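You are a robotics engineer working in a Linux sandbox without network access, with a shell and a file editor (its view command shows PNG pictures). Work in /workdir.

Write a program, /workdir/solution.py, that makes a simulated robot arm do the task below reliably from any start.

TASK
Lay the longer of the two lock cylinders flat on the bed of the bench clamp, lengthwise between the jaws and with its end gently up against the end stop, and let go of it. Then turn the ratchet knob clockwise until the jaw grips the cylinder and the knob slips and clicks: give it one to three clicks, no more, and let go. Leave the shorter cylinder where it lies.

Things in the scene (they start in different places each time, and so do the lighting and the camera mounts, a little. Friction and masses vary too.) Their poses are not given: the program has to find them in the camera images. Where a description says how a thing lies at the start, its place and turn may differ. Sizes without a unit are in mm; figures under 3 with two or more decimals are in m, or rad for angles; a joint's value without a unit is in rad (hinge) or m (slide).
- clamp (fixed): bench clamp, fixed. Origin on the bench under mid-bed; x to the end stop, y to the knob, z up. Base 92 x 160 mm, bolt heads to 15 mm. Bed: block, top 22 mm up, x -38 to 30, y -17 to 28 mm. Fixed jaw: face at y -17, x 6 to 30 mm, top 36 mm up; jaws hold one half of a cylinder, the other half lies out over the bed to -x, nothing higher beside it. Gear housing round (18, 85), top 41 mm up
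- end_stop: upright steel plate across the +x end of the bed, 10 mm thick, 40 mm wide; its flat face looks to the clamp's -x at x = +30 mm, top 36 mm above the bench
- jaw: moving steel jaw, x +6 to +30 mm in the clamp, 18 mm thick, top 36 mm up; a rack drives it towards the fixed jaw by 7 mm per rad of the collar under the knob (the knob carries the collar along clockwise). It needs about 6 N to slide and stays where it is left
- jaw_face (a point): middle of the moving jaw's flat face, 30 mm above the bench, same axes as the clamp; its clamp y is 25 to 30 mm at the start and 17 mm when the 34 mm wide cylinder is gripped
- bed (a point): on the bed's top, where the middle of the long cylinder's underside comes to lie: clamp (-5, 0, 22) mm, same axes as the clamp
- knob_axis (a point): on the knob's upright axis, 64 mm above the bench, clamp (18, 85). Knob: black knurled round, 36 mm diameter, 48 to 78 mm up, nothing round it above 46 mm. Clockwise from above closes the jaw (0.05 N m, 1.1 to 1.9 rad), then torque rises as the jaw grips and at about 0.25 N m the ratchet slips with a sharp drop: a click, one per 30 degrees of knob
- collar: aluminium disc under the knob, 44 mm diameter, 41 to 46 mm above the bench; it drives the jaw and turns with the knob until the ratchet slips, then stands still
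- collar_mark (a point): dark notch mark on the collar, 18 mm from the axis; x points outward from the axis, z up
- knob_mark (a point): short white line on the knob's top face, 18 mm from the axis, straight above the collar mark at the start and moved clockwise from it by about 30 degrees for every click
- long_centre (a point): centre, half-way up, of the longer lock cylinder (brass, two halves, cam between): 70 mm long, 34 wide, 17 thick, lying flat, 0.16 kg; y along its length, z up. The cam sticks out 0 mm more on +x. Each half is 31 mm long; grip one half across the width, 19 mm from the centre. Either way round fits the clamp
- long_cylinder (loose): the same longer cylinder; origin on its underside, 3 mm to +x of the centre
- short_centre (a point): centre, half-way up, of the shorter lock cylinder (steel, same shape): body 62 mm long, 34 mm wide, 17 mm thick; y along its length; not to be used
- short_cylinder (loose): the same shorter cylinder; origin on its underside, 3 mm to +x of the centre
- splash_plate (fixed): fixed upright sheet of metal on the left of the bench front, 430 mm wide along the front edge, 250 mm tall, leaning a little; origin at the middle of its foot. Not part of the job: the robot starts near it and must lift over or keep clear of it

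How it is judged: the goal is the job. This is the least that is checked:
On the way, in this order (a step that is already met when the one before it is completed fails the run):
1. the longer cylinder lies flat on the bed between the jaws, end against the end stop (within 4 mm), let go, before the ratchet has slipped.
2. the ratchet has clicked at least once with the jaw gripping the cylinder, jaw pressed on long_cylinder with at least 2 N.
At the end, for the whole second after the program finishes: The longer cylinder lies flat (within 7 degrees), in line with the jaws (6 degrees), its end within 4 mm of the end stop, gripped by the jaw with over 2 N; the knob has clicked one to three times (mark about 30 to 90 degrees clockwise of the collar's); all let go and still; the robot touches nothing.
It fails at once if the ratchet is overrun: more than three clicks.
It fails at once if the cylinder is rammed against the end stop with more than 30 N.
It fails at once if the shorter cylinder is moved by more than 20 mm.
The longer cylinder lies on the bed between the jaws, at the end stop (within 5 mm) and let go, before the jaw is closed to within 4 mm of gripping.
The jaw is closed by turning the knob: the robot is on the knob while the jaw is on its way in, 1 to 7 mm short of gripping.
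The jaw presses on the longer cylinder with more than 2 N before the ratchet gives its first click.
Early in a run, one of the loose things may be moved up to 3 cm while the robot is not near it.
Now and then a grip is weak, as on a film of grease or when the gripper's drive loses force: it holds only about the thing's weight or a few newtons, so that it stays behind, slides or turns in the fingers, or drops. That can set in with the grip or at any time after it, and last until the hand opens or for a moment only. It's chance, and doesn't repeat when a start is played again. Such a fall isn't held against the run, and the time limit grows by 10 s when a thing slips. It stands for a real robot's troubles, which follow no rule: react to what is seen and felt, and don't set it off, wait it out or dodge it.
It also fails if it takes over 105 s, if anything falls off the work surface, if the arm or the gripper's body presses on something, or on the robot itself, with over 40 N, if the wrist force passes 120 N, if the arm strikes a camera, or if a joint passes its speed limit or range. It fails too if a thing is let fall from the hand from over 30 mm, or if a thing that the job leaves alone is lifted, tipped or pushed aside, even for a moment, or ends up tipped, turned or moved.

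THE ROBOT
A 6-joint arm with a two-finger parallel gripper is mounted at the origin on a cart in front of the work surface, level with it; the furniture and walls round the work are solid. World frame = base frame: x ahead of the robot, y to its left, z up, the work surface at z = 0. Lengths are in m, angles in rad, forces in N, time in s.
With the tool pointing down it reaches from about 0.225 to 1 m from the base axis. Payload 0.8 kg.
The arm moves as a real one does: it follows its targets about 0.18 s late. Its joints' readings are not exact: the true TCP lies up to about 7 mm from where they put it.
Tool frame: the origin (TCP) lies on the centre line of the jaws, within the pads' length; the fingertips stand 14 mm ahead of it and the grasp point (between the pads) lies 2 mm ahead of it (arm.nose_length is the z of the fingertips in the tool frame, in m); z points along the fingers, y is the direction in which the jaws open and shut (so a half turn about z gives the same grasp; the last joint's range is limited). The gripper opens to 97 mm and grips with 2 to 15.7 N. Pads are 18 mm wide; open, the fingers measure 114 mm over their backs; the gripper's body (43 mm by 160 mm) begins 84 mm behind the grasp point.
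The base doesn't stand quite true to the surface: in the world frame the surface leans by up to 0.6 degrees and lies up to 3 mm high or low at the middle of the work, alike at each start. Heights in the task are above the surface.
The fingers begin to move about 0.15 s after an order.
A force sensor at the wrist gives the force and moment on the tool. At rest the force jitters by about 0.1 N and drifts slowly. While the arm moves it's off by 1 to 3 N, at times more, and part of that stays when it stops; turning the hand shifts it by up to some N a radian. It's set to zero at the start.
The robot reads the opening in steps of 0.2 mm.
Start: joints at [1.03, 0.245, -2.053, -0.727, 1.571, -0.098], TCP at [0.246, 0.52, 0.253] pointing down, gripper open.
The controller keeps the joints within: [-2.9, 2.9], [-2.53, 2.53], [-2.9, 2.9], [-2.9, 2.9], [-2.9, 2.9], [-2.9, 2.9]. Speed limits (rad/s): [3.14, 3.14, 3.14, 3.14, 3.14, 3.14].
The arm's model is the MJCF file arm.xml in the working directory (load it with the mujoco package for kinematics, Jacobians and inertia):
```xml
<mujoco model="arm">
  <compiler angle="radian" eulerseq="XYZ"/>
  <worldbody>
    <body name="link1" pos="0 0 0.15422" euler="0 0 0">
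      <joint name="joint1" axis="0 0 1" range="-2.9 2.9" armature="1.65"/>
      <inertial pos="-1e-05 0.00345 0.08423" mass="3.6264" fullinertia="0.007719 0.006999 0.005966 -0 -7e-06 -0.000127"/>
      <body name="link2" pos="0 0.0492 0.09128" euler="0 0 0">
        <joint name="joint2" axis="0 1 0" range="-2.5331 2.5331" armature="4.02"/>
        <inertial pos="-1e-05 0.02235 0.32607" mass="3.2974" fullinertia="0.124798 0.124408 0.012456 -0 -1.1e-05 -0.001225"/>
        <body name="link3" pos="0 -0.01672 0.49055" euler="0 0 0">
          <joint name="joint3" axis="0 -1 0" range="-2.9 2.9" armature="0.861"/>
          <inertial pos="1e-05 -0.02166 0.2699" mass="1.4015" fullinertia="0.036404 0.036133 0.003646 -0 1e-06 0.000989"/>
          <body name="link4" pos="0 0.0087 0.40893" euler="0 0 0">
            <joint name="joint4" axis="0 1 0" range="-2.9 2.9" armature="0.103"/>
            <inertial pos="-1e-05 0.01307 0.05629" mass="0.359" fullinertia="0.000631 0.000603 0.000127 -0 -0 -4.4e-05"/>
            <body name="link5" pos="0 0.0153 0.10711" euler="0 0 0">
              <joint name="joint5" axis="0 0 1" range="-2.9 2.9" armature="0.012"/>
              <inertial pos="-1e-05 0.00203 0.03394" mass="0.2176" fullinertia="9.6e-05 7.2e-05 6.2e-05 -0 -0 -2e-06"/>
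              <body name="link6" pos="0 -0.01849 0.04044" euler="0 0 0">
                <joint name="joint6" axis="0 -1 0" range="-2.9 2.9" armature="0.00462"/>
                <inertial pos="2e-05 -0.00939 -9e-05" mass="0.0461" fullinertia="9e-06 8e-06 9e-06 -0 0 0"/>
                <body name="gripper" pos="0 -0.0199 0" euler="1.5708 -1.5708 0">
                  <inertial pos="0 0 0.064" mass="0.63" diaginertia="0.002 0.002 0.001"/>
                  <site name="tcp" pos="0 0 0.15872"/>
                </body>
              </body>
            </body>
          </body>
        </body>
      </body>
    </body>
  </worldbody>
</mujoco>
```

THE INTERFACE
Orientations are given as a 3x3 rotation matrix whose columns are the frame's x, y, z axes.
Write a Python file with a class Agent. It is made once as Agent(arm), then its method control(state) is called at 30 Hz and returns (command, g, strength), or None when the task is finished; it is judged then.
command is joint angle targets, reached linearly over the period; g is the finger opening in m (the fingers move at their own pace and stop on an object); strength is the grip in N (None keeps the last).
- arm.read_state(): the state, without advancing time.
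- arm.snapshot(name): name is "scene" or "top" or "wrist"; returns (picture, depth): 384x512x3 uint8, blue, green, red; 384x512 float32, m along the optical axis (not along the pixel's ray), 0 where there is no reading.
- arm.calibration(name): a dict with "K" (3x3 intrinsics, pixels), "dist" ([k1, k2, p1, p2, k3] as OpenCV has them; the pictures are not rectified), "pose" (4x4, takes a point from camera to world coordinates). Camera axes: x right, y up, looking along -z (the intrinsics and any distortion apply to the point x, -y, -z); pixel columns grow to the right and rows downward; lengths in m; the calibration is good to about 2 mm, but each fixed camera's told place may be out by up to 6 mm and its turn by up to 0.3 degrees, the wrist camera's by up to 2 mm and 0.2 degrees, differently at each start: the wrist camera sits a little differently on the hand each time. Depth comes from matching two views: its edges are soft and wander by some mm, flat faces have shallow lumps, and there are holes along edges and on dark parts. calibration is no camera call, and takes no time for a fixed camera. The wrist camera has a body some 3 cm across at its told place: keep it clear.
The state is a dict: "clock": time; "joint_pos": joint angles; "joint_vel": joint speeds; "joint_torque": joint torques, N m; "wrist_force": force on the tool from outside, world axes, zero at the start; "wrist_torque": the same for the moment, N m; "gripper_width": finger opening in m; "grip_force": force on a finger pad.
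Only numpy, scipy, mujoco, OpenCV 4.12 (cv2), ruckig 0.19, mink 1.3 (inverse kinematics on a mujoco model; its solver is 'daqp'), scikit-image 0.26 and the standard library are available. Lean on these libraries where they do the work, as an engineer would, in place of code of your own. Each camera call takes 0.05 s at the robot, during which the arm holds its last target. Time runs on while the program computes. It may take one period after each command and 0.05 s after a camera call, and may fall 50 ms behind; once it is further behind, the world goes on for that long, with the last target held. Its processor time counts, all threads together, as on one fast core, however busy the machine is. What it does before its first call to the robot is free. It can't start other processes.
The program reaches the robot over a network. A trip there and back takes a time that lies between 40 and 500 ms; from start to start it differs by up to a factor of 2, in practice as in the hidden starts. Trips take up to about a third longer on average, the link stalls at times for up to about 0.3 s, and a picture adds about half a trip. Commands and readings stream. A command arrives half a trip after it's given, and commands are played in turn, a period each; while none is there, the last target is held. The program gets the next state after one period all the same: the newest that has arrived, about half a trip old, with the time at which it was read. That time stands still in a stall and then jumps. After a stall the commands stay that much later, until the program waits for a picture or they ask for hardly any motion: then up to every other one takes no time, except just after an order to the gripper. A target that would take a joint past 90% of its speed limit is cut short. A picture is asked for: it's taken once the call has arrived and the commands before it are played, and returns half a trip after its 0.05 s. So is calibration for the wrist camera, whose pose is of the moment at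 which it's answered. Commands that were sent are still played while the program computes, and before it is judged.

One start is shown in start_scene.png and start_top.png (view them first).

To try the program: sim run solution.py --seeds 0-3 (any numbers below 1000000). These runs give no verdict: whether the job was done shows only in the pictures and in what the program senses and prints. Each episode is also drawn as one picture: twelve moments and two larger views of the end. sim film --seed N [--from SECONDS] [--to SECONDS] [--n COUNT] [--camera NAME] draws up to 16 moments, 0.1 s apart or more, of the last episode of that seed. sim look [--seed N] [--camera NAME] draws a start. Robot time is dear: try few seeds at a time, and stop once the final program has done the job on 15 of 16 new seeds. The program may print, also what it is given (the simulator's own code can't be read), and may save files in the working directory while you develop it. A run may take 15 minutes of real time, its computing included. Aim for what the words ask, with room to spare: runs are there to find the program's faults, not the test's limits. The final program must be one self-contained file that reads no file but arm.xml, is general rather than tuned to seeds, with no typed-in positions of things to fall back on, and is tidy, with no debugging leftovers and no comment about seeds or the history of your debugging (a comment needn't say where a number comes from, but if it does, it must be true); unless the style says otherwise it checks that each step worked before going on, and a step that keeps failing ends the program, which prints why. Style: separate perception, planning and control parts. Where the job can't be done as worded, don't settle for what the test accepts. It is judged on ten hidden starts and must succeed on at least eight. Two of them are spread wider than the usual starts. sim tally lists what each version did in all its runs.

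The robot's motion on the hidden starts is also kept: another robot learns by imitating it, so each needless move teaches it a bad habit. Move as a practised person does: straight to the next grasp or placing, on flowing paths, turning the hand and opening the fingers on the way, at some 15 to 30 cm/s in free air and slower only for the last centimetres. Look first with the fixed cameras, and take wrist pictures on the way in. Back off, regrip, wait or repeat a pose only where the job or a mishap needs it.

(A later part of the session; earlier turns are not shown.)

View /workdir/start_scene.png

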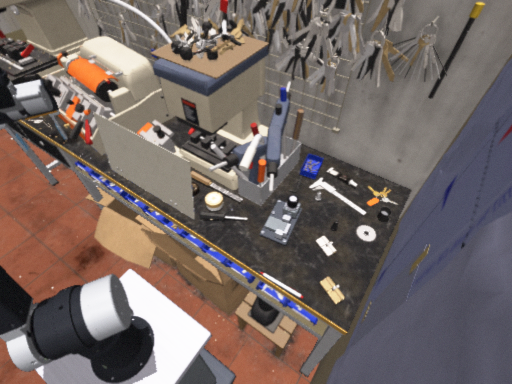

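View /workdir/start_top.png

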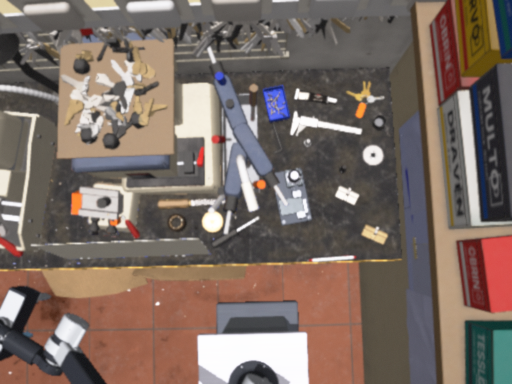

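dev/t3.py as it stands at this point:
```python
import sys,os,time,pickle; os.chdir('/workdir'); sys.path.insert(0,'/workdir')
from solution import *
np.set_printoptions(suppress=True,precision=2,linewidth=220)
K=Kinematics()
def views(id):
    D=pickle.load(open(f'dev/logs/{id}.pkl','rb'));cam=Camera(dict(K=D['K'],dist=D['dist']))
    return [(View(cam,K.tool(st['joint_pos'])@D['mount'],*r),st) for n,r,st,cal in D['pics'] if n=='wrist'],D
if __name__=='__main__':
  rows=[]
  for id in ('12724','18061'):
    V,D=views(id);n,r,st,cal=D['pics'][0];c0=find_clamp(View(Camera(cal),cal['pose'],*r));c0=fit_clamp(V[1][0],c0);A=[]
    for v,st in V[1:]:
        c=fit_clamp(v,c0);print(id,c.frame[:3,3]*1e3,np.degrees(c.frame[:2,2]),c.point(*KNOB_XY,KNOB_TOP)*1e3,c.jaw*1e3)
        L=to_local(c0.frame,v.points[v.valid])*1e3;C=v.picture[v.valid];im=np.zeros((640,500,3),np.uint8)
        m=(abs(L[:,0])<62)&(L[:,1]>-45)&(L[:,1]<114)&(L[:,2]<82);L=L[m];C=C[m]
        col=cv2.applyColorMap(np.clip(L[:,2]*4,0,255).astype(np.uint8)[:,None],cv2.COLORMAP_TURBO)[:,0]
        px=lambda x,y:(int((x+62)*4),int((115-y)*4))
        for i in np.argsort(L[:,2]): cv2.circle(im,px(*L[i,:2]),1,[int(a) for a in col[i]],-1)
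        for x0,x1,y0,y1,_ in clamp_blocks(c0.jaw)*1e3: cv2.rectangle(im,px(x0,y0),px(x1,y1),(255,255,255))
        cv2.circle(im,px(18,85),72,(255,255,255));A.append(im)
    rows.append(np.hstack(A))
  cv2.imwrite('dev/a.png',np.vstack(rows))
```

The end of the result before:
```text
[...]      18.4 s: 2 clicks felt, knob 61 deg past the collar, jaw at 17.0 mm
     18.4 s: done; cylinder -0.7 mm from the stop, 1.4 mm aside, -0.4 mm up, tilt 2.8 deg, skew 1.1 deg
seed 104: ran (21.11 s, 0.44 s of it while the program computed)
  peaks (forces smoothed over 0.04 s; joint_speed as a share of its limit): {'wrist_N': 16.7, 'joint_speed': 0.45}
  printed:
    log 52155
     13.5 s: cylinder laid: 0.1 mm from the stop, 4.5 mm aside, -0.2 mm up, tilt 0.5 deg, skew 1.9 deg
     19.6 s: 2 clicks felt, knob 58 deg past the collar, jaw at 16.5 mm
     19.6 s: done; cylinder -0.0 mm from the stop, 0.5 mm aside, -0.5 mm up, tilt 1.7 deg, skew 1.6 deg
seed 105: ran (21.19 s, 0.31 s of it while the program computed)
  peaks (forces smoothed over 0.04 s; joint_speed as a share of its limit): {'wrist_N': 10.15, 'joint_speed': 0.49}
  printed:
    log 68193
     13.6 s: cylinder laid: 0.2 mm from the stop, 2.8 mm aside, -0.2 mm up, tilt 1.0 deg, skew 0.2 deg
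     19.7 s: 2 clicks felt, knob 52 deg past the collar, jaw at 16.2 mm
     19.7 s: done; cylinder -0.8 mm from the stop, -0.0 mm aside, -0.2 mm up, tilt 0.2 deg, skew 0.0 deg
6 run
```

```bash
cd /workdir/dev; cat > t9.py <<'E'
from t3 import *
import glob
np.set_printoptions(suppress=True,precision=3,linewidth=200)
def planner(D):
    V=[View(Camera(cal),cal['pose'],*r) for n,r,st,cal in D['pics'][:2]]
    return Planner(K,standing_things(V,K.skeleton(D['log'][0][0]['joint_pos']))),V
def clear(pts,poses):
    c=np.array([to_world(tool_frame(p),Planner.HAND[:,:3]) for p in poses]);return (cKDTree(pts).query(c)[0]-Planner.HAND[:,3]).min(1)
for f in sorted(glob.glob('dev/logs/*.pkl')):
    D=pickle.load(open(f,'rb'));P,V=planner(D);o=P.overhead.data;ps=np.array([l[3] for l in D['log']]);t=np.array([l[0]['clock'] for l in D['log']])
    if t[-1]<15: continue
    wall=o[o[:,1]<-.4];plate=o[(o[:,0]<.45)&(o[:,1]>.1)];over=o[(o[:,1]>-.2)&(o[:,1]<.1)&(o[:,0]>.42)&(o[:,0]<.8)]
    c=find_clamp(V[0]);v=np.linalg.norm(np.diff(np.array([l[1][:3] for l in D['log']]),axis=0),axis=1)*30
    print(f[-9:-4],'wall %.3f plate %.3f overhang %.3f'%tuple(clear(x,ps).min() for x in (wall,plate,over)),'clamp',c.frame[:2,3],round(np.degrees(c.yaw)),'zmax after 6s',ps[t>6,2].max().round(3),'vmax',v.max().round(2),'q6',np.percentile([l[0]['joint_pos'][5] for l in D['log']],[0,100]))
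rng=np.random.default_rng(0);q0=D['log'][0][0]['joint_pos'];worst=np.zeros(4)
for i in range(60):
    c=Clamp(level_frame([rng.uniform(.41,.56),rng.uniform(-.24,-.05),0],np.radians(-90+rng.uniform(-35,35))))
    y=level_frame([rng.uniform(.39,.65),rng.uniform(-.40,-.30),REST_HEIGHT],np.radians(rng.uniform(-45,45)))
    vp=P.cylinder_viewpoint(y,c);r=P.route(K.pose(q0),vp);g,_=P.grasp(y,c);cv=P.clamp_viewpoints(c)[0]
    lay=P.laying(c,np.linalg.inv(tool_frame(g))@y);ky=P.knob_yaws(c,3.43,lay[0][3])
    path=np.vstack([spline(r,150),spline([vp,*P.hop(vp,g,c)],30),spline([g,*P.hop(g,cv,c,P.LOAD)],60),spline([cv,*P.hop(cv,lay[0],c)],40)])
    q=q0;err=0
    for p in path: q=K.joints(p,q);err=max(err,np.abs(K.pose(q)-p).max())
    mis=np.degrees(abs(np.arcsin(np.sin(g[3]-heading(y[:3,1])))));w=clear(wall,path).min();pl=clear(plate,path).min()
    if err>1e-3 or mis>1 or w<.005 or pl<.02 or g[3]<0: print(i,y[:2,3],round(np.degrees(heading(y[:3,0]))),'yaw %.2f err %.4f mis %.1f wall %.3f plate %.3f'%(g[3],err,mis,w,pl),len(ky))
E
python t9.py
```

```text
04024 wall 0.064 plate 0.049 overhang -0.018 clamp [ 0.547 -0.146] -90 zmax after 6s 0.107 vmax 0.28 q6 [-2.725  0.829]
12724 wall 0.085 plate 0.030 overhang -0.006 clamp [ 0.471 -0.166] -90 zmax after 6s 0.114 vmax 0.28 q6 [-2.553  1.25 ]
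18061 wall 0.148 plate 0.045 overhang 0.011 clamp [ 0.469 -0.149] -106 zmax after 6s 0.113 vmax 0.28 q6 [-2.563  0.979]
52155 wall 0.039 plate 0.044 overhang -0.022 clamp [ 0.525 -0.117] -106 zmax after 6s 0.108 vmax 0.28 q6 [-2.408  0.937]
60474 wall 0.056 plate 0.032 overhang -0.004 clamp [ 0.509 -0.21 ] -104 zmax after 6s 0.126 vmax 0.28 q6 [-2.029  1.638]
60492 wall 0.106 plate 0.086 overhang 0.010 clamp [ 0.483 -0.182] -76 zmax after 6s 0.113 vmax 0.28 q6 [-2.356  0.16 ]
62485 wall 0.142 plate 0.051 overhang -0.008 clamp [ 0.547 -0.153] -84 zmax after 6s 0.108 vmax 0.28 q6 [-2.128  0.609]
68193 wall 0.107 plate 0.044 overhang -0.020 clamp [ 0.507 -0.13 ] -90 zmax after 6s 0.108 vmax 0.28 q6 [-2.333  2.242]
87769 wall 0.073 plate 0.040 overhang -0.015 clamp [ 0.493 -0.209] -106 zmax after 6s 0.108 vmax 0.28 q6 [-2.245  0.366]
96328 wall 0.028 plate 0.052 overhang -0.025 clamp [ 0.423 -0.098] -76 zmax after 6s 0.114 vmax 0.28 q6 [-2.321  0.972]
98787 wall 0.106 plate 0.040 overhang -0.015 clamp [ 0.525 -0.185] -106 zmax after 6s 0.128 vmax 0.28 q6 [-2.243  0.587]
0 [ 0.394 -0.319] 37 yaw -0.92 err 0.0000 mis 0.0 wall 0.033 plate 0.059 16
11 [ 0.417 -0.337] 38 yaw 2.07 err 0.0000 mis 9.9 wall 0.078 plate 0.038 16
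12 [ 0.501 -0.338] 45 yaw 2.17 err 0.0000 mis 10.5 wall 0.073 plate 0.038 16
17 [ 0.53  -0.356] 39 yaw 2.18 err 0.0000 mis 4.1 wall 0.052 plate 0.043 16
27 [ 0.47  -0.373] 33 yaw 2.09 err 0.0000 mis 2.8 wall 0.044 plate 0.047 16
39 [ 0.6   -0.351] 44 yaw 2.24 err 0.0000 mis 5.4 wall 0.048 plate 0.037 16
45 [ 0.573 -0.318] 43 yaw 2.26 err 0.0000 mis 3.7 wall 0.082 plate 0.044 16
55 [ 0.396 -0.384] 35 yaw 1.98 err 0.0000 mis 11.0 wall 0.037 plate 0.045 16
```

```bash
cd /workdir/dev; cat > t10.py <<'E'
from t3 import *
import glob
for f in sys.argv[1].split(','):
    D=pickle.load(open(f'dev/logs/{f}.pkl','rb'));V=[View(Camera(cal),cal['pose'],*r) for n,r,st,cal in D['pics'][:2]]
    o=standing_things(V,K.skeleton(D['log'][0][0]['joint_pos']));o=o[(o[:,2]>.1)&(o[:,1]>-.2)&(o[:,1]<.1)&(o[:,0]>.42)&(o[:,0]<.8)]
    out=[];prev=None
    for l in D['log']:
        x,y,z=to_local(tool_frame(l[3]),o).T
        body=solid_distance(abs(x)-.0215,abs(y)-.08,abs(z+.12)-.038).min();cam=np.sqrt((x-.077)**2+(y-.014)**2+(z+.138)**2).min()-.015
        k=('B' if body<0 else '')+('C' if cam<0 else '')
        if k!=prev and (k or prev): out.append('%.1f:%s'%(l[0]['clock'],k or '-'))
        prev=k
    print(f,[round(p[2]['clock'],1) for p in D['pics'][2:]],' '.join(out))
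E
python t10.py 04024,52155,60492,62485,68193,87769,96328,12724
```

```text
04024 [5.2, 8.5, 13.4, 19.5] 9.9:C 10.0:BC 11.0:C 11.1:- 11.4:C 11.4:- 12.5:C 12.8:-
52155 [5.1, 9.0, 13.5, 19.6] 10.0:BC 12.9:B 13.0:-
60492 [5.1, 8.4, 12.6, 18.4] 
62485 [4.6, 7.9, 12.2, 18.1] 11.2:C 11.4:-
68193 [5.0, 8.2, 13.6, 19.7] 9.4:B 12.5:BC 12.7:B 15.7:- 15.7:B 15.8:- 17.6:B 17.6:- 17.9:B
87769 [5.1, 8.4, 13.0, 18.8] 9.7:C 12.2:-
96328 [5.0, 8.7, 15.0, 20.9] 14.2:B 14.4:BC 14.7:B 15.5:BC 15.6:B 15.9:BC 16.0:B 16.8:BC 17.6:B
12724 [5.1, 8.5, 15.2, 21.4] 17.4:B 18.0:-
```

```bash
cd /workdir; sed -n '1,/^# Control/p' solution.py; grep -n "DEBUG\|seed" solution.py
```

```text
"""Lay the long lock cylinder in the bench clamp and tighten the ratchet knob by two clicks.

Parts: geometry and part models, perception, planning, control, and the job that joins them.
The tool always points down, so a hand pose is (x, y, z, yaw). Yaw is the heading of the tool's
x axis, which is the side of the hand that carries the wrist camera. Units: m, rad, N, s.
"""
from collections import deque
from dataclasses import dataclass
from itertools import product

import cv2
import mink
import mujoco
import numpy as np
import ruckig
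from scipy.interpolate import BSpline
from scipy.optimize import least_squares
from scipy.spatial import cKDTree
from scipy.spatial.transform import Rotation

# ------------------------------------------------------------------------------------------------
# Geometry and part models
# ------------------------------------------------------------------------------------------------
DT = 1 / 30
MM = 1e-3
UP = np.array([0.0, 0.0, 1.0])

# Cylinder frame: origin at its centre, y along the length, x towards the round barrel.
LENGTH, WIDTH, THICK, BLADE_THICK = 70 * MM, 34 * MM, 17 * MM, 10 * MM
REST_HEIGHT = 7.3 * MM  # of the centre, when it lies on its barrel and the edge of its blade
REST_ROLL = np.radians(8)
GRIP_FROM_CENTRE = 19 * MM

# Clamp frame: x to the end stop, y to the knob, z up from the bench.
BED_TOP, JAW_TOP, KNOB_TOP = 22 * MM, 36 * MM, 78 * MM
STOP_X = 30 * MM
JAW_START, JAW_GRIPPING, JAW_PER_RAD = 27.5 * MM, 17 * MM, 7 * MM
KNOB_XY = np.array([18 * MM, 85 * MM])
KNOB_RADIUS = 18 * MM
CLICK_ANGLE = np.radians(30)

FINGERTIP = 14 * MM       # tool z of the fingertips
FINGER_FRONT = 9.5 * MM   # tool x of the finger face that the wrist camera sees
PAD_ROOT = -38.3 * MM     # tool z at which the blue pads begin
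FINGER_THICK = 9 * MM


class JobFailed(Exception):
    """A step cannot be completed; the message says why."""


def wrap(angle):
    return (angle + np.pi) % (2 * np.pi) - np.pi


def heading(vector):
    return np.arctan2(vector[1], vector[0])


def frame(position, rotation):
    matrix = np.eye(4)
    matrix[:3, :3], matrix[:3, 3] = rotation, position
    return matrix


def level_frame(position, yaw):
    return frame(position, Rotation.from_euler("z", yaw).as_matrix())


def tool_frame(pose):
    c, s = np.cos(pose[3]), np.sin(pose[3])
    return frame(pose[:3], [[c, s, 0], [s, -c, 0], [0, 0, -1]])


def to_world(matrix, points):
    return np.asarray(points) @ matrix[:3, :3].T + matrix[:3, 3]


def to_local(matrix, points):
    return (np.asarray(points) - matrix[:3, 3]) @ matrix[:3, :3]


def nudged(matrix, step):
    """The frame moved by step[:3] and turned by the rotation vector step[3:6], in its own axes."""
    return matrix @ frame(step[:3], Rotation.from_rotvec(step[3:6]).as_matrix())


def raised(pose, height):
    return pose + np.array([0, 0, height, 0])


def solid_distance(*excess):
    """Signed distance to a box-like solid, given how far a point lies beyond each pair of faces."""
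    outside = np.sqrt(sum(np.maximum(e, 0) ** 2 for e in excess))
    return outside + np.minimum(np.maximum.reduce(excess), 0)


def cylinder_distance(points):
    """Signed distance to the lock cylinder: a round barrel with a flat blade along one side."""
    x, y, z = points.T
    ends = np.abs(y) - LENGTH / 2
    barrel_x = (WIDTH - THICK) / 2
    barrel = solid_distance(np.hypot(x - barrel_x, z) - THICK / 2, ends)
    blade = solid_distance(np.maximum(x - barrel_x, -WIDTH / 2 - x), ends, np.abs(z) - BLADE_THICK / 2)
    return np.minimum(barrel, blade)


def cylinder_outline():
    """Points round both ends of the cylinder."""
    angles = np.radians(np.arange(-120, 121, 30))
    profile = [((WIDTH - THICK) / 2 + THICK / 2 * np.cos(a), THICK / 2 * np.sin(a)) for a in angles]
    profile += [(-WIDTH / 2 + BLADE_THICK / 2 * (1 - np.cos(a)), BLADE_THICK / 2 * np.sin(a)) for a in angles]
    return np.array([(x, y, z) for x, z in profile for y in (-LENGTH / 2, LENGTH / 2)])


def clamp_blocks(jaw):
    """The clamp's square parts as columns standing on the bench: x from, x to, y from, y to, top."""
    face = jaw / MM
    return MM * np.array([
        [-42, 50, -47, 113, 10],        # base
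        [-38, 30, -17, 28, 22],         # bed
        [6, 30, -35, -17, 36],          # fixed jaw
        [30, 40, -23, 17, 36],          # end stop
        [6, 30, face, face + 18, 36],   # moving jaw
        [5, 31, 28, 60, 22],            # jaw guide
        [12, 24, face + 18, 60, 32],    # rack
        [-7, 43, 60, 110, 41]])         # gear housing


CLAMP_ROUNDS = ((22 * MM, 46 * MM), (KNOB_RADIUS, KNOB_TOP))  # collar and knob: radius, top


def clamp_distance(points, jaw):
    """Signed distance to the clamp and the bench round it."""
    x, y, z = points.T
    x0, x1, y0, y1, top = clamp_blocks(jaw).T[:, :, None]
    blocks = solid_distance(np.maximum(x0 - x, x - x1), np.maximum(y0 - y, y - y1), z - top).min(axis=0)
    radial = np.hypot(x - KNOB_XY[0], y - KNOB_XY[1])
    rounds = [solid_distance(radial - radius, z - top) for radius, top in CLAMP_ROUNDS]
    return np.minimum.reduce([blocks, z, *rounds])


def clamp_height(x, y):
    """Height of the open clamp above the bench."""
    height = np.zeros_like(x)
    for x0, x1, y0, y1, top in clamp_blocks(JAW_START):
        height = np.maximum(height, top * ((x > x0) & (x < x1) & (y > y0) & (y < y1)))
    for radius, top in CLAMP_ROUNDS:
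        height = np.maximum(height, top * (np.hypot(x - KNOB_XY[0], y - KNOB_XY[1]) < radius))
    return height


@dataclass
class Clamp:
    frame: np.ndarray
    jaw: float = JAW_START  # clamp y of the moving jaw's face

    @property
    def yaw(self):
        return heading(self.frame[:3, 0])

    def point(self, x, y, z):
        return to_world(self.frame, [x, y, z])


@dataclass
class Seat:
    """How a cylinder lies in the clamp."""
    gap: float      # from its end to the end stop
    side: float     # clamp y of the half that belongs between the jaws
    lift: float     # of its underside above the bed
    tilt: float
    skew: float

    @classmethod
    def of(cls, cylinder, clamp):
        local = np.linalg.inv(clamp.frame) @ cylinder
        centre, axis = local[:3, 3], local[:3, 1] * np.copysign(1, local[0, 1])
        return cls(gap=STOP_X - (centre + axis * LENGTH / 2)[0],
                   side=(centre + axis * LENGTH / 3)[1],
                   lift=centre[2] - REST_HEIGHT - BED_TOP,
                   tilt=np.hypot(np.arcsin(axis[2]), np.arcsin(abs(local[2, 0])) - REST_ROLL),
                   skew=abs(heading(axis)))

    @property
    def good(self):
        return (abs(self.gap) < 2.5 * MM and -3 * MM < self.side < 12 * MM and abs(self.lift) < 2.5 * MM
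                and self.tilt < np.radians(5) and self.skew < np.radians(5))

    def __str__(self):
        return (f"{self.gap / MM:.1f} mm from the stop, {self.side / MM:.1f} mm aside, {self.lift / MM:.1f} mm up, "
                f"tilt {np.degrees(self.tilt):.1f} deg, skew {np.degrees(self.skew):.1f} deg")


# ------------------------------------------------------------------------------------------------
# Perception
# ------------------------------------------------------------------------------------------------
class Camera:
    """Lens model of one camera."""

    def __init__(self, calibration, shape=(384, 512)):
        self.matrix, self.distortion = calibration["K"], np.asarray(calibration["dist"], float)
        pixels = np.dstack(np.meshgrid(np.arange(shape[1]), np.arange(shape[0]))).astype(float)
        flat = cv2.undistortPoints(pixels.reshape(-1, 1, 2), self.matrix, self.distortion).reshape(*shape, 2)
        self.rays = np.dstack([flat[..., 0], -flat[..., 1], -np.ones(shape)])

    def pixels(self, points):
        """Pixel positions of points given in the camera frame."""
        optical = np.ascontiguousarray(points * [1, -1, -1], float)
        return cv2.projectPoints(optical, np.zeros(3), np.zeros(3), self.matrix, self.distortion)[0][:, 0]


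class View:
    """One picture, with a world point for each pixel."""

    def __init__(self, camera, pose, picture, depth):
        self.camera, self.pose, self.picture = camera, pose, picture
        self.points = to_world(pose, camera.rays * depth[..., None])
        self.valid = depth > 0
        kernel = np.ones((3, 3), np.uint8)
        self.relief = cv2.dilate(depth, kernel) - cv2.erode(np.where(self.valid, depth, 9), kernel)
        self.hsv = cv2.cvtColor(picture, cv2.COLOR_BGR2HSV)
        warmth = picture[..., 2].astype(int) - picture[..., 0]
        self.brass = self.valid & (warmth > 30) & (self.hsv[..., 0] >= 12) & (self.hsv[..., 0] <= 35)

    def shift(self, offset):
        self.pose = frame(self.pose[:3, 3] + offset, self.pose[:3, :3])
        self.points += offset

    def heights(self):
        """Height of each pixel above the bench plane, as this view sees it."""
        points = self.points[::4, ::4][self.valid[::4, ::4]]
        points = points[np.abs(points[:, 2]) < 0.025]
        if len(points) < 100:
            return self.points[..., 2]
        design = np.c_[points[:, :2], np.ones(len(points))]
        plane = np.array([0, 0, np.median(points[:, 2])])
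        for band in (8 * MM, 5 * MM, 4 * MM):
            near = np.abs(design @ plane - points[:, 2]) < band
            plane = np.linalg.lstsq(design[near], points[near, 2], rcond=None)[0]
        return self.points[..., 2] - self.points[..., :2] @ plane[:2] - plane[2]

    def shows(self, points):
        """For each point, whether it is in the picture with nothing well in front of it."""
        columns, rows = np.round(self.camera.pixels(to_local(self.pose, points))).astype(int).T
        inside = (rows >= 0) & (rows < self.valid.shape[0]) & (columns >= 0) & (columns < self.valid.shape[1])
        rows, columns, eye = rows * inside, columns * inside, self.pose[:3, 3]
        ahead = np.linalg.norm(points - eye, axis=1) - np.linalg.norm(self.points[rows, columns] - eye, axis=1)
        return inside & (~self.valid[rows, columns] | (ahead < 0.02))

    def brightness(self, points):
        pixels = self.camera.pixels(to_local(self.pose, points)).astype(np.float32)[None]
        grey = cv2.cvtColor(self.picture, cv2.COLOR_BGR2GRAY)
        return cv2.remap(grey, pixels[..., 0], pixels[..., 1], cv2.INTER_LINEAR)[0].astype(float)


def thinned(points, count):
    return points[np.linspace(0, len(points) - 1, min(count, len(points))).astype(int)]


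def first_found(find, views):
    return next((found for found in map(find, views) if found is not None), None)


def wrist_camera_error(view, tool, opening):
    """Error of the wrist camera's told place (tool axes), from where it sees the open fingers."""
    x, y, z = to_local(tool, view.points[view.valid]).T
    hue, saturation, _ = view.hsv[view.valid].T
    pad = (hue > 92) & (hue < 112) & (saturation > 60)
    finger = (z > -35 * MM) & (z < 5 * MM) & (np.abs(x) < 16 * MM)
    beyond = np.abs(y) - opening / 2
    front = x[finger & ~pad & (beyond > 3 * MM) & (beyond < 11 * MM) & (x > 2 * MM)]
    faces = [y[finger & pad & (np.abs(x) < 4 * MM) & (side * y > 0)] for side in (1, -1)]
    if min(len(front), *map(len, faces)) < 20:
        return np.zeros(3)
    root = np.percentile(z[pad & (np.abs(x) < 20 * MM) & (np.abs(beyond) < 8 * MM) & (np.abs(z) < 45 * MM)], 1)
    error = np.array([np.median(front) - FINGER_FRONT, np.mean([np.median(f) for f in faces]), root - PAD_ROOT])
    return np.clip(error, -5 * MM, 5 * MM)


def standing_things(views, arm_points):
    """Points on everything that stands above the bench, without the robot itself."""
    clouds = []
    for view in views:
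        points = view.points[view.valid & (view.relief < 0.04)]
        clouds.append(points[(points[:, 2] > 0.025) & (points[:, 2] < 0.6)
                             & (np.hypot(points[:, 0], points[:, 1]) < 1.1)])
    points = np.vstack(clouds)
    cells = np.floor(points / 0.012).astype(np.int64) @ [1 << 20, 1 << 10, 1]
    _, first, counts = np.unique(cells, return_index=True, return_counts=True)
    points = points[first[counts >= 3]]
    return points[np.isinf(cKDTree(arm_points).query(points, distance_upper_bound=0.12)[0])]


def find_clamp(view, cell=4 * MM):
    """Rough clamp pose: match its height profile, at every turn, against the bench seen from above."""
    heights = view.heights()
    corner, shape = np.array([0.15, -0.7]), (int(0.9 / cell), int(1.4 / cell))
    index = np.floor((view.points[..., :2] - corner) / cell).astype(int)
    low = view.valid & (heights > -0.02) & (heights < 0.095) & np.all((index >= 0) & (index < shape), axis=-1)
    flat = np.ravel_multi_index(index[low].T, shape)
    count = np.bincount(flat, minlength=shape[0] * shape[1]).reshape(shape)
    total = np.bincount(flat, heights[low], shape[0] * shape[1]).reshape(shape)
    seen, surface = (count > 0).astype(np.float32), (total / np.maximum(count, 1)).astype(np.float32)

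    middle, half = np.array([4 * MM, 33 * MM, 0]), 26
    grid = np.stack(np.meshgrid(*[np.arange(-half, half + 1) * cell] * 2, [0], indexing="ij"), axis=-1)[:, :, 0]

    def match(yaw):
        """Best place for one turn, scored by the share of the relief that the model explains, less its misses."""
        local = to_local(level_frame([0, 0, 0], yaw), grid) + middle
        model = cv2.blur(clamp_height(local[..., 0], local[..., 1]).astype(np.float32), (3, 3))
        window = (np.abs(local[..., 0] - middle[0]) < 0.056) & (np.abs(local[..., 1] - middle[1]) < 0.09)
        cross = cv2.matchTemplate(surface, model, cv2.TM_CCORR)
        expected = cv2.matchTemplate(seen, model ** 2, cv2.TM_CCORR)
        found = cv2.matchTemplate(surface ** 2, window.astype(np.float32), cv2.TM_CCORR)
        score = (found - 3 * (found - 2 * cross + expected)) / np.sum(model ** 2)
        best = np.unravel_index(np.argmax(score), score.shape)
        return score[best], yaw, *(corner + (np.array(best) + half + 0.5) * cell)

    _, yaw, _, _ = max(map(match, np.radians(np.arange(0, 360, 12))))
    score, yaw, x, y = max(map(match, yaw + np.radians(np.arange(-6, 7, 2))))
    return Clamp(level_frame([x, y, 0], yaw) @ frame(-middle, np.eye(3))) if score > 0.1 else None


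def clamp_points(view, tool, opening, cylinder):
    """Points of a wrist view that lie neither on the fingers nor on the cylinder, and which of them are at edges."""
    usable = view.valid & (view.points[..., 2] < 0.095)
    usable &= cv2.dilate(view.brass.astype(np.uint8), np.ones((3, 3), np.uint8)) == 0
    points, at_edge = view.points[usable], view.relief[usable] > 2.5 * MM
    x, y, z = to_local(tool, points).T
    keep = (np.abs(x) > 0.02) | (np.abs(y) > opening / 2 + 0.02) | (z > FINGERTIP + 6 * MM)
    if cylinder is not None:
        keep &= np.any(np.abs(to_local(cylinder, points)) > [0.026, LENGTH / 2 + 2 * MM, 0.011], axis=1)
    return points[keep], at_edge[keep]


def in_jaw_track(local):
    return np.all((local > MM * np.array([4, 18, 12])) & (local < MM * np.array([32, 57, 42])), axis=1)
< truncated lines 340-428 >
        if error < 0.6:
            break
    return cylinder if error < 1.0 else None


def fit_ends(view, points, cylinder):
    """Slide the cylinder along its length to match the ends that are in sight; None if too little of it is."""
    local = to_local(cylinder, points)
    along = local[np.abs(cylinder_distance(local * [1, 0, 1])) < 1.2 * MM, 1]
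    if len(along) < 150:
        return None
    ends = np.percentile(along, [0.5, 99.5])
    if np.ptp(ends) < LENGTH / 2:
        return None
    shifts = [end - side * LENGTH / 2 for end, side in zip(ends, (-1, 1))
              if view.shows(to_world(cylinder, [[x, end + side * 4 * MM, 0] for x in (-0.012, 0, 0.012)])).all()]
    if not shifts or np.ptp(shifts) > 6 * MM:
        return cylinder
    return nudged(cylinder, [0, np.mean(shifts), 0, 0, 0, 0])


def surroundings(view, tool, cylinder):
    """Points round the cylinder that the fingers could strike."""
    points = view.points[view.valid & (view.relief < 5 * MM)]
    points = points[np.linalg.norm(points - cylinder[:3, 3], axis=1) < 0.075]
    return points[(cylinder_distance(to_local(cylinder, points)) > 3 * MM)
                  & (to_local(tool, points)[:, 2] > FINGERTIP + 5 * MM)]


def knob_mark_angle(view, clamp):
    """Heading, in the clamp frame, of the white line on the knob; None if it is hidden."""
    angles = np.radians(np.arange(360))
    spokes = np.c_[np.cos(angles), np.sin(angles)]
    circles = [to_world(clamp.frame, np.c_[KNOB_XY + radius * spokes, np.full(360, KNOB_TOP)])
               for radius in (13.5 * MM, 14.5 * MM, 15.5 * MM)]
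    ring = np.min([view.brightness(circle) for circle in circles], axis=0)
    ridge = ring - np.maximum(np.roll(ring, 12), np.roll(ring, -12))
    ridge[~view.shows(circles[1])] = 0
    peak = np.argmax(ridge)
    if ridge[peak] < 25:
        return None
    around = np.arange(-8, 9)
    weights = np.maximum(ridge[(peak + around) % 360], 0)
    return np.radians(peak + weights @ around / weights.sum())


# ------------------------------------------------------------------------------------------------
# Planning
# ------------------------------------------------------------------------------------------------
class Kinematics:
    SHOULDER_OFFSET = 0.0565  # sideways distance from the first joint's axis to the TCP
    WRIST_LIMIT = 2.85

    def __init__(self):
        self.model = mujoco.MjModel.from_xml_path("arm.xml")
        self.solver = mink.Configuration(self.model)
        self.task = mink.FrameTask("tcp", "site", position_cost=1.0, orientation_cost=0.3)
        self.limits = [mink.ConfigurationLimit(self.model)]
        self.data = mujoco.MjData(self.model)

    def tool(self, joints):
        self.data.qpos[:] = joints
        mujoco.mj_kinematics(self.model, self.data)
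        return frame(self.data.site_xpos[0], self.data.site_xmat[0].reshape(3, 3))

    def pose(self, joints):
        tool = self.tool(joints)
        middle = joints[0] - joints[5]
        return np.array([*tool[:3, 3], middle + wrap(heading(tool[:3, 0]) - middle)])

    def joints(self, pose, start):
        self.solver.update(start)
        self.task.set_target(mink.SE3.from_matrix(tool_frame(pose)))
        for _ in range(3):
            velocity = mink.solve_ik(self.solver, [self.task], 1.0, "daqp", damping=1e-8, limits=self.limits)
            self.solver.integrate_inplace(velocity, 1.0)
        return self.solver.q.copy()

    def skeleton(self, joints):
        """Points along the arm's links, from the base to the TCP."""
        tcp = self.tool(joints)[:3, 3]
        corners = np.vstack([self.data.xpos, tcp])
        return np.vstack([np.linspace(a, b, 12) for a, b in zip(corners, corners[1:])])

    def yaw_range(self, position):
        """The hand yaws that the last joint can give with the TCP at a position."""
        middle = heading(position) - np.arcsin(min(self.SHOULDER_OFFSET / np.hypot(*position[:2]), 1))
        return middle - self.WRIST_LIMIT, middle + self.WRIST_LIMIT

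    def nearest_yaw(self, position, yaw):
        low, high = self.yaw_range(position)
        middle = (low + high) / 2
        return np.clip(middle + wrap(yaw - middle), low, high)


def spline(controls, count=120):
    """Smooth curve of hand poses that runs from the first control pose to the last."""
    degree = min(3, len(controls) - 1)
    knots = np.r_[[0] * degree, np.linspace(0, 1, len(controls) - degree + 1), [1] * degree]
    return BSpline(knots, np.array(controls), degree)(np.linspace(0, 1, count))


class Planner:
    """Chooses grasps, viewpoints and paths."""
    TIP_CLEARANCE = 2.5 * MM  # of the fingertips above the cylinder's underside
    FLOAT = 0.8 * MM          # of the cylinder above the bed while it is slid to the stop
    GAP = 4 * MM              # from the stop when it comes down
    SIDE = 4 * MM             # clamp y at which it has room on both sides
    CARRY_HEIGHT, LOOK_HEIGHT = 0.09, 0.1
    LOOK_OPENING, KNOB_OPENING = 0.075, 0.056
    KNOB_GRIP_HEIGHT = 68 * MM
    KNOB_HOVER = 0.042
    # Balls that cover the hand: tool x, y, z and radius. Fingers, body, wrist and, last, the camera.
    HAND = np.array([(0, y, z, 0.016) for y in (-0.04, 0.04) for z in (0, -0.03, -0.06)]
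                    + [(0, y, z, 0.026) for y in (-0.06, -0.02, 0.02, 0.06) for z in (-0.103, -0.14)]
                    + [(0, 0, -0.19, 0.04), (0.077, 0.014, -0.138, 0.02)])

    # Tool-frame points that must clear the clamp: the fingertips, and a cylinder between them.
    TIPS = np.array([(x, y, FINGERTIP) for x in (-0.009, 0.009) for y in (-0.04, -0.022, 0.022, 0.04)])
    LOAD = np.array([(x, y, 0.018) for x in (-0.054, -0.03, -0.007, 0.016) for y in (-0.017, 0.017)])

    def __init__(self, kinematics, obstacles):
        self.kinematics = kinematics
        self.obstacles = cKDTree(obstacles)
        self.overhead = cKDTree(obstacles[obstacles[:, 2] > 0.1])

    def crowding(self, poses, margin, obstacles):
        """For each hand pose, how deep the obstacles reach into a margin round the hand."""
        centres = np.array([to_world(tool_frame(pose), self.HAND[:, :3]) for pose in poses])
        distance = obstacles.query(centres, distance_upper_bound=margin + 0.04)[0]
        return np.maximum(margin + self.HAND[:, 3] - distance, 0).max(axis=1)

    def hidden(self, pose, opening, targets):
        """Cost of the targets that the fingers or, worse, overhanging things hide from the wrist camera."""
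        tool = tool_frame(pose)
        rays = np.linspace(np.tile(to_world(tool, self.HAND[-1, :3]), (len(targets), 1)), targets, 50)
        x, y, z = np.moveaxis(to_local(tool, rays), -1, 0)
        finger = (np.abs(x) < 0.011) & (z < FINGERTIP) & (np.abs(np.abs(y) - (opening + FINGER_THICK) / 2) < 0.006)
        overhang = np.isfinite(self.overhead.query(rays, distance_upper_bound=0.015)[0])
        return np.mean(finger.any(axis=0)) / 2 + np.mean(overhang.any(axis=0))

    def route(self, start, goal):
        """The shortest of a family of bowed paths that keeps the hand clear of the obstacles."""
        span = goal - start
        aside = np.array([-span[1], span[0], 0, 0])
        best_cost, best = np.inf, None
        for bow, rise, early in product((0, -0.08, 0.08, -0.16, 0.16), (0, 0.06, 0.12, 0.18), (0.5, 1)):
            controls = [start, raised(start + span / 3 + early * bow * aside, early * rise),
                        raised(start + span * 0.75 + bow * aside, rise), goal]
            poses = spline(controls, 25)
            steps = np.linalg.norm(np.diff(poses[:, :3], axis=0), axis=1)
            if steps.sum() > best_cost or np.hypot(poses[1:-1, 0], poses[1:-1, 1]).min() < 0.26:
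                continue
            cost = steps @ (1 + 100 * self.crowding(poses[1:], 0.03, self.obstacles))
            if cost < best_cost:
                best_cost, best = cost, controls
        if best is None:
            raise JobFailed("no path to the cylinder")
        return best

    def hop(self, start, goal, clamp, load=None):
        """Control poses of the lowest arch from start to goal that takes fingers and load over the clamp."""
        body, knob_room = (self.TIPS, 8 * MM) if load is None else (np.vstack([self.TIPS, load]), 20 * MM)
        for height in max(start[2], goal[2]) + np.arange(0, 0.08, 0.0125):
            controls = [raised(end, share * (height - end[2])) for end, shares in ((start, (0.6, 1)), (goal, (1, 0.6)))
                        for share in shares if height - end[2] > 0.01] + [goal]
            underway = [pose for pose in spline([start, *controls], 40)
                        if min(np.hypot(*(pose - end)[:2]) for end in (start, goal)) > 5 * MM]
            points = to_local(clamp.frame, np.reshape([to_world(tool_frame(p), body) for p in underway], (-1, 3)))
            to_knob = solid_distance(np.hypot(*(points[:, :2] - KNOB_XY).T) - KNOB_RADIUS, points[:, 2] - KNOB_TOP)
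            if np.all(clamp_distance(points, clamp.jaw) > 5 * MM) and np.all(to_knob > knob_room):
                break
        return controls

    def cylinder_viewpoint(self, cylinder, clamp):
        grasp, _ = self.grasp(cylinder, clamp)
        return np.array([*grasp[:2], self.LOOK_HEIGHT, grasp[3]])

    def search_viewpoint(self, near, height, yaw_now):
        """Pose with a clear view of the place where a lost cylinder should be."""
        targets = np.array([(near[0] + x, near[1] + y, 0.02) for x, y in product((-0.03, 0, 0.03), repeat=2)])
        options = []
        for back, turn in product((0, 0.04, 0.08), (0, -0.6, 0.6)):
            yaw = self.kinematics.nearest_yaw(near, yaw_now + turn)
            pose = np.array([near[0] - back * np.cos(yaw), near[1] - back * np.sin(yaw), height, yaw])
            options.append((self.hidden(pose, self.LOOK_OPENING, targets) + back + 0.2 * abs(turn)
                            + 30 * self.crowding([pose], 0.01, self.overhead)[0], pose))
        return min(options, key=lambda option: option[0])[1]

    def grasp(self, cylinder, clamp, surroundings=None):
        """Hand pose and opening for one half of the cylinder, the camera on the side of the gripped end."""
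        centre, axis = cylinder[:3, 3], cylinder[:3, 1]
        across = np.cross(cylinder[:3, 0] if abs(axis[2]) > 0.7 else np.cross(axis, UP), UP)
        best_cost, best = np.inf, None
        for side, opening in product((1, -1), (0.056, 0.046)):
            outward = side * across
            half = np.sign(axis[2] if abs(axis[2]) > 0.7 else axis @ outward)
            point = centre + half * GRIP_FROM_CENTRE * axis
            yaw = self.kinematics.nearest_yaw(point, heading(outward))
            pose = raised(np.array([*point, yaw]), FINGERTIP + self.TIP_CLEARANCE - REST_HEIGHT)
            cost = (8 * abs(wrap(yaw - heading(outward))) + abs(yaw - self.placing_yaw(clamp))
                    + 100 * self.crowding([pose], 0.005, self.overhead)[0] - 10 * opening)
            if surroundings is not None:
                x, y, z = to_local(tool_frame(pose), surroundings).T
                under = z[(np.abs(x) < 12 * MM) & (np.abs(y) > opening / 2 - 1 * MM)
                          & (np.abs(y) < opening / 2 + FINGER_THICK + 4 * MM)]
                lift = max(FINGERTIP + 1.2 * MM - np.sort(under)[15], 0) if len(under) > 15 else 0
                pose = raised(pose, min(lift, 6 * MM))
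                cost += 150 * lift + 1000 * max(lift - 4 * MM, 0)
            if cost < best_cost:
                best_cost, best = cost, (pose, opening)
        return best

    def placing_yaw(self, clamp):
        return self.kinematics.nearest_yaw(clamp.frame[:3, 3], clamp.yaw + np.pi)

    def clamp_viewpoints(self, clamp):
        """Poses on the way to the bed from which the camera sees the jaws past the held cylinder, the best first."""
        targets = to_world(clamp.frame, MM * np.array(
            [[-30, -15, 22], [-30, 25, 22], [18, -25, 36], [18, 35, 36], [35, 0, 36], [18, 85, 78]]))
        options = []
        for x, y in product((0.055, 0.075, 0.095), (0.004, -0.025)):
            pose = np.array([*clamp.point(x, y, self.CARRY_HEIGHT), self.placing_yaw(clamp)])
            options.append((self.hidden(pose, WIDTH, targets) + x + abs(y)
                            + 10 * self.crowding([pose], 0.005, self.overhead)[0], pose))
        return [pose for _, pose in sorted(options, key=lambda option: option[0])]

    def laying(self, clamp, held):
        """Hand poses that bring the held cylinder level just above the bed, a little short of the stop.

        There is one pose if it is level in the fingers. If it droops, the poses set it down on its low end
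        and pivot it level between the pads.
        """
        centre, axis = held[:3, 3], held[:3, 1] * np.sign(held[2, 1] - held[0, 1])  # axis: to the free end
        droop = np.arctan2(axis[2], -axis[0])
        skew = np.arctan2(-axis[1], -axis[0]) if abs(droop) < 0.5 else 0
        yaw = self.kinematics.nearest_yaw(clamp.frame[:3, 3], clamp.yaw + np.pi + skew)
        turn = clamp.frame[:3, :3].T @ tool_frame([0, 0, 0, yaw])[:3, :3]  # tool axes to clamp axes
        pivot = centre + axis * ((np.array([0, 0, 8 * MM]) - centre) @ axis)
        outline = to_world(held, cylinder_outline()) - pivot

        def pose(lift):
            points = (Rotation.from_euler("y", -lift).apply(outline) + pivot) @ turn.T
            front = points[points[:, 0] > np.median(points[:, 0])]
            return np.array([*clamp.point(STOP_X - self.GAP - points[:, 0].max(),
                                          self.SIDE - (front[:, 1].min() + front[:, 1].max()) / 2,
                                          BED_TOP + self.FLOAT - points[:, 2].min()), yaw])

        lifts = np.linspace(0, droop, 2 + int(abs(droop) / 0.2)) if abs(droop) > np.radians(2.5) else [0]
        return [pose(lift) for lift in lifts]

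    def knob_grasp(self, clamp, yaw):
        return np.array([*clamp.point(*KNOB_XY, self.KNOB_GRIP_HEIGHT), yaw])

    def knob_yaws(self, clamp, turn, yaw_now):
        """Hand yaws from which the knob can be turned in one stroke, the clearest first."""
        targets = to_world(clamp.frame, MM * np.array(
            [[-35, 0, 39], [-5, 0, 39], [28, 0, 39], [18, 35, 36], [5, 85, 78], [31, 85, 78], [18, 98, 78]]))
        low, high = self.kinematics.yaw_range(clamp.point(*KNOB_XY, 0))

        def cost(yaw):
            grasp = self.knob_grasp(clamp, yaw)
            hover = raised(grasp, self.KNOB_HOVER)
            sweep = [hover] + [grasp - [0, 0, 0, angle] for angle in np.linspace(0, turn, 12)]
            return (3 * self.hidden(hover, self.KNOB_OPENING, targets) + 0.1 * abs(yaw - yaw_now)
                    + 4 * self.crowding(sweep, 0.01, self.overhead).sum())

        return sorted(np.arange(low + turn, high, 0.15), key=cost)


# ------------------------------------------------------------------------------------------------
# Control
```

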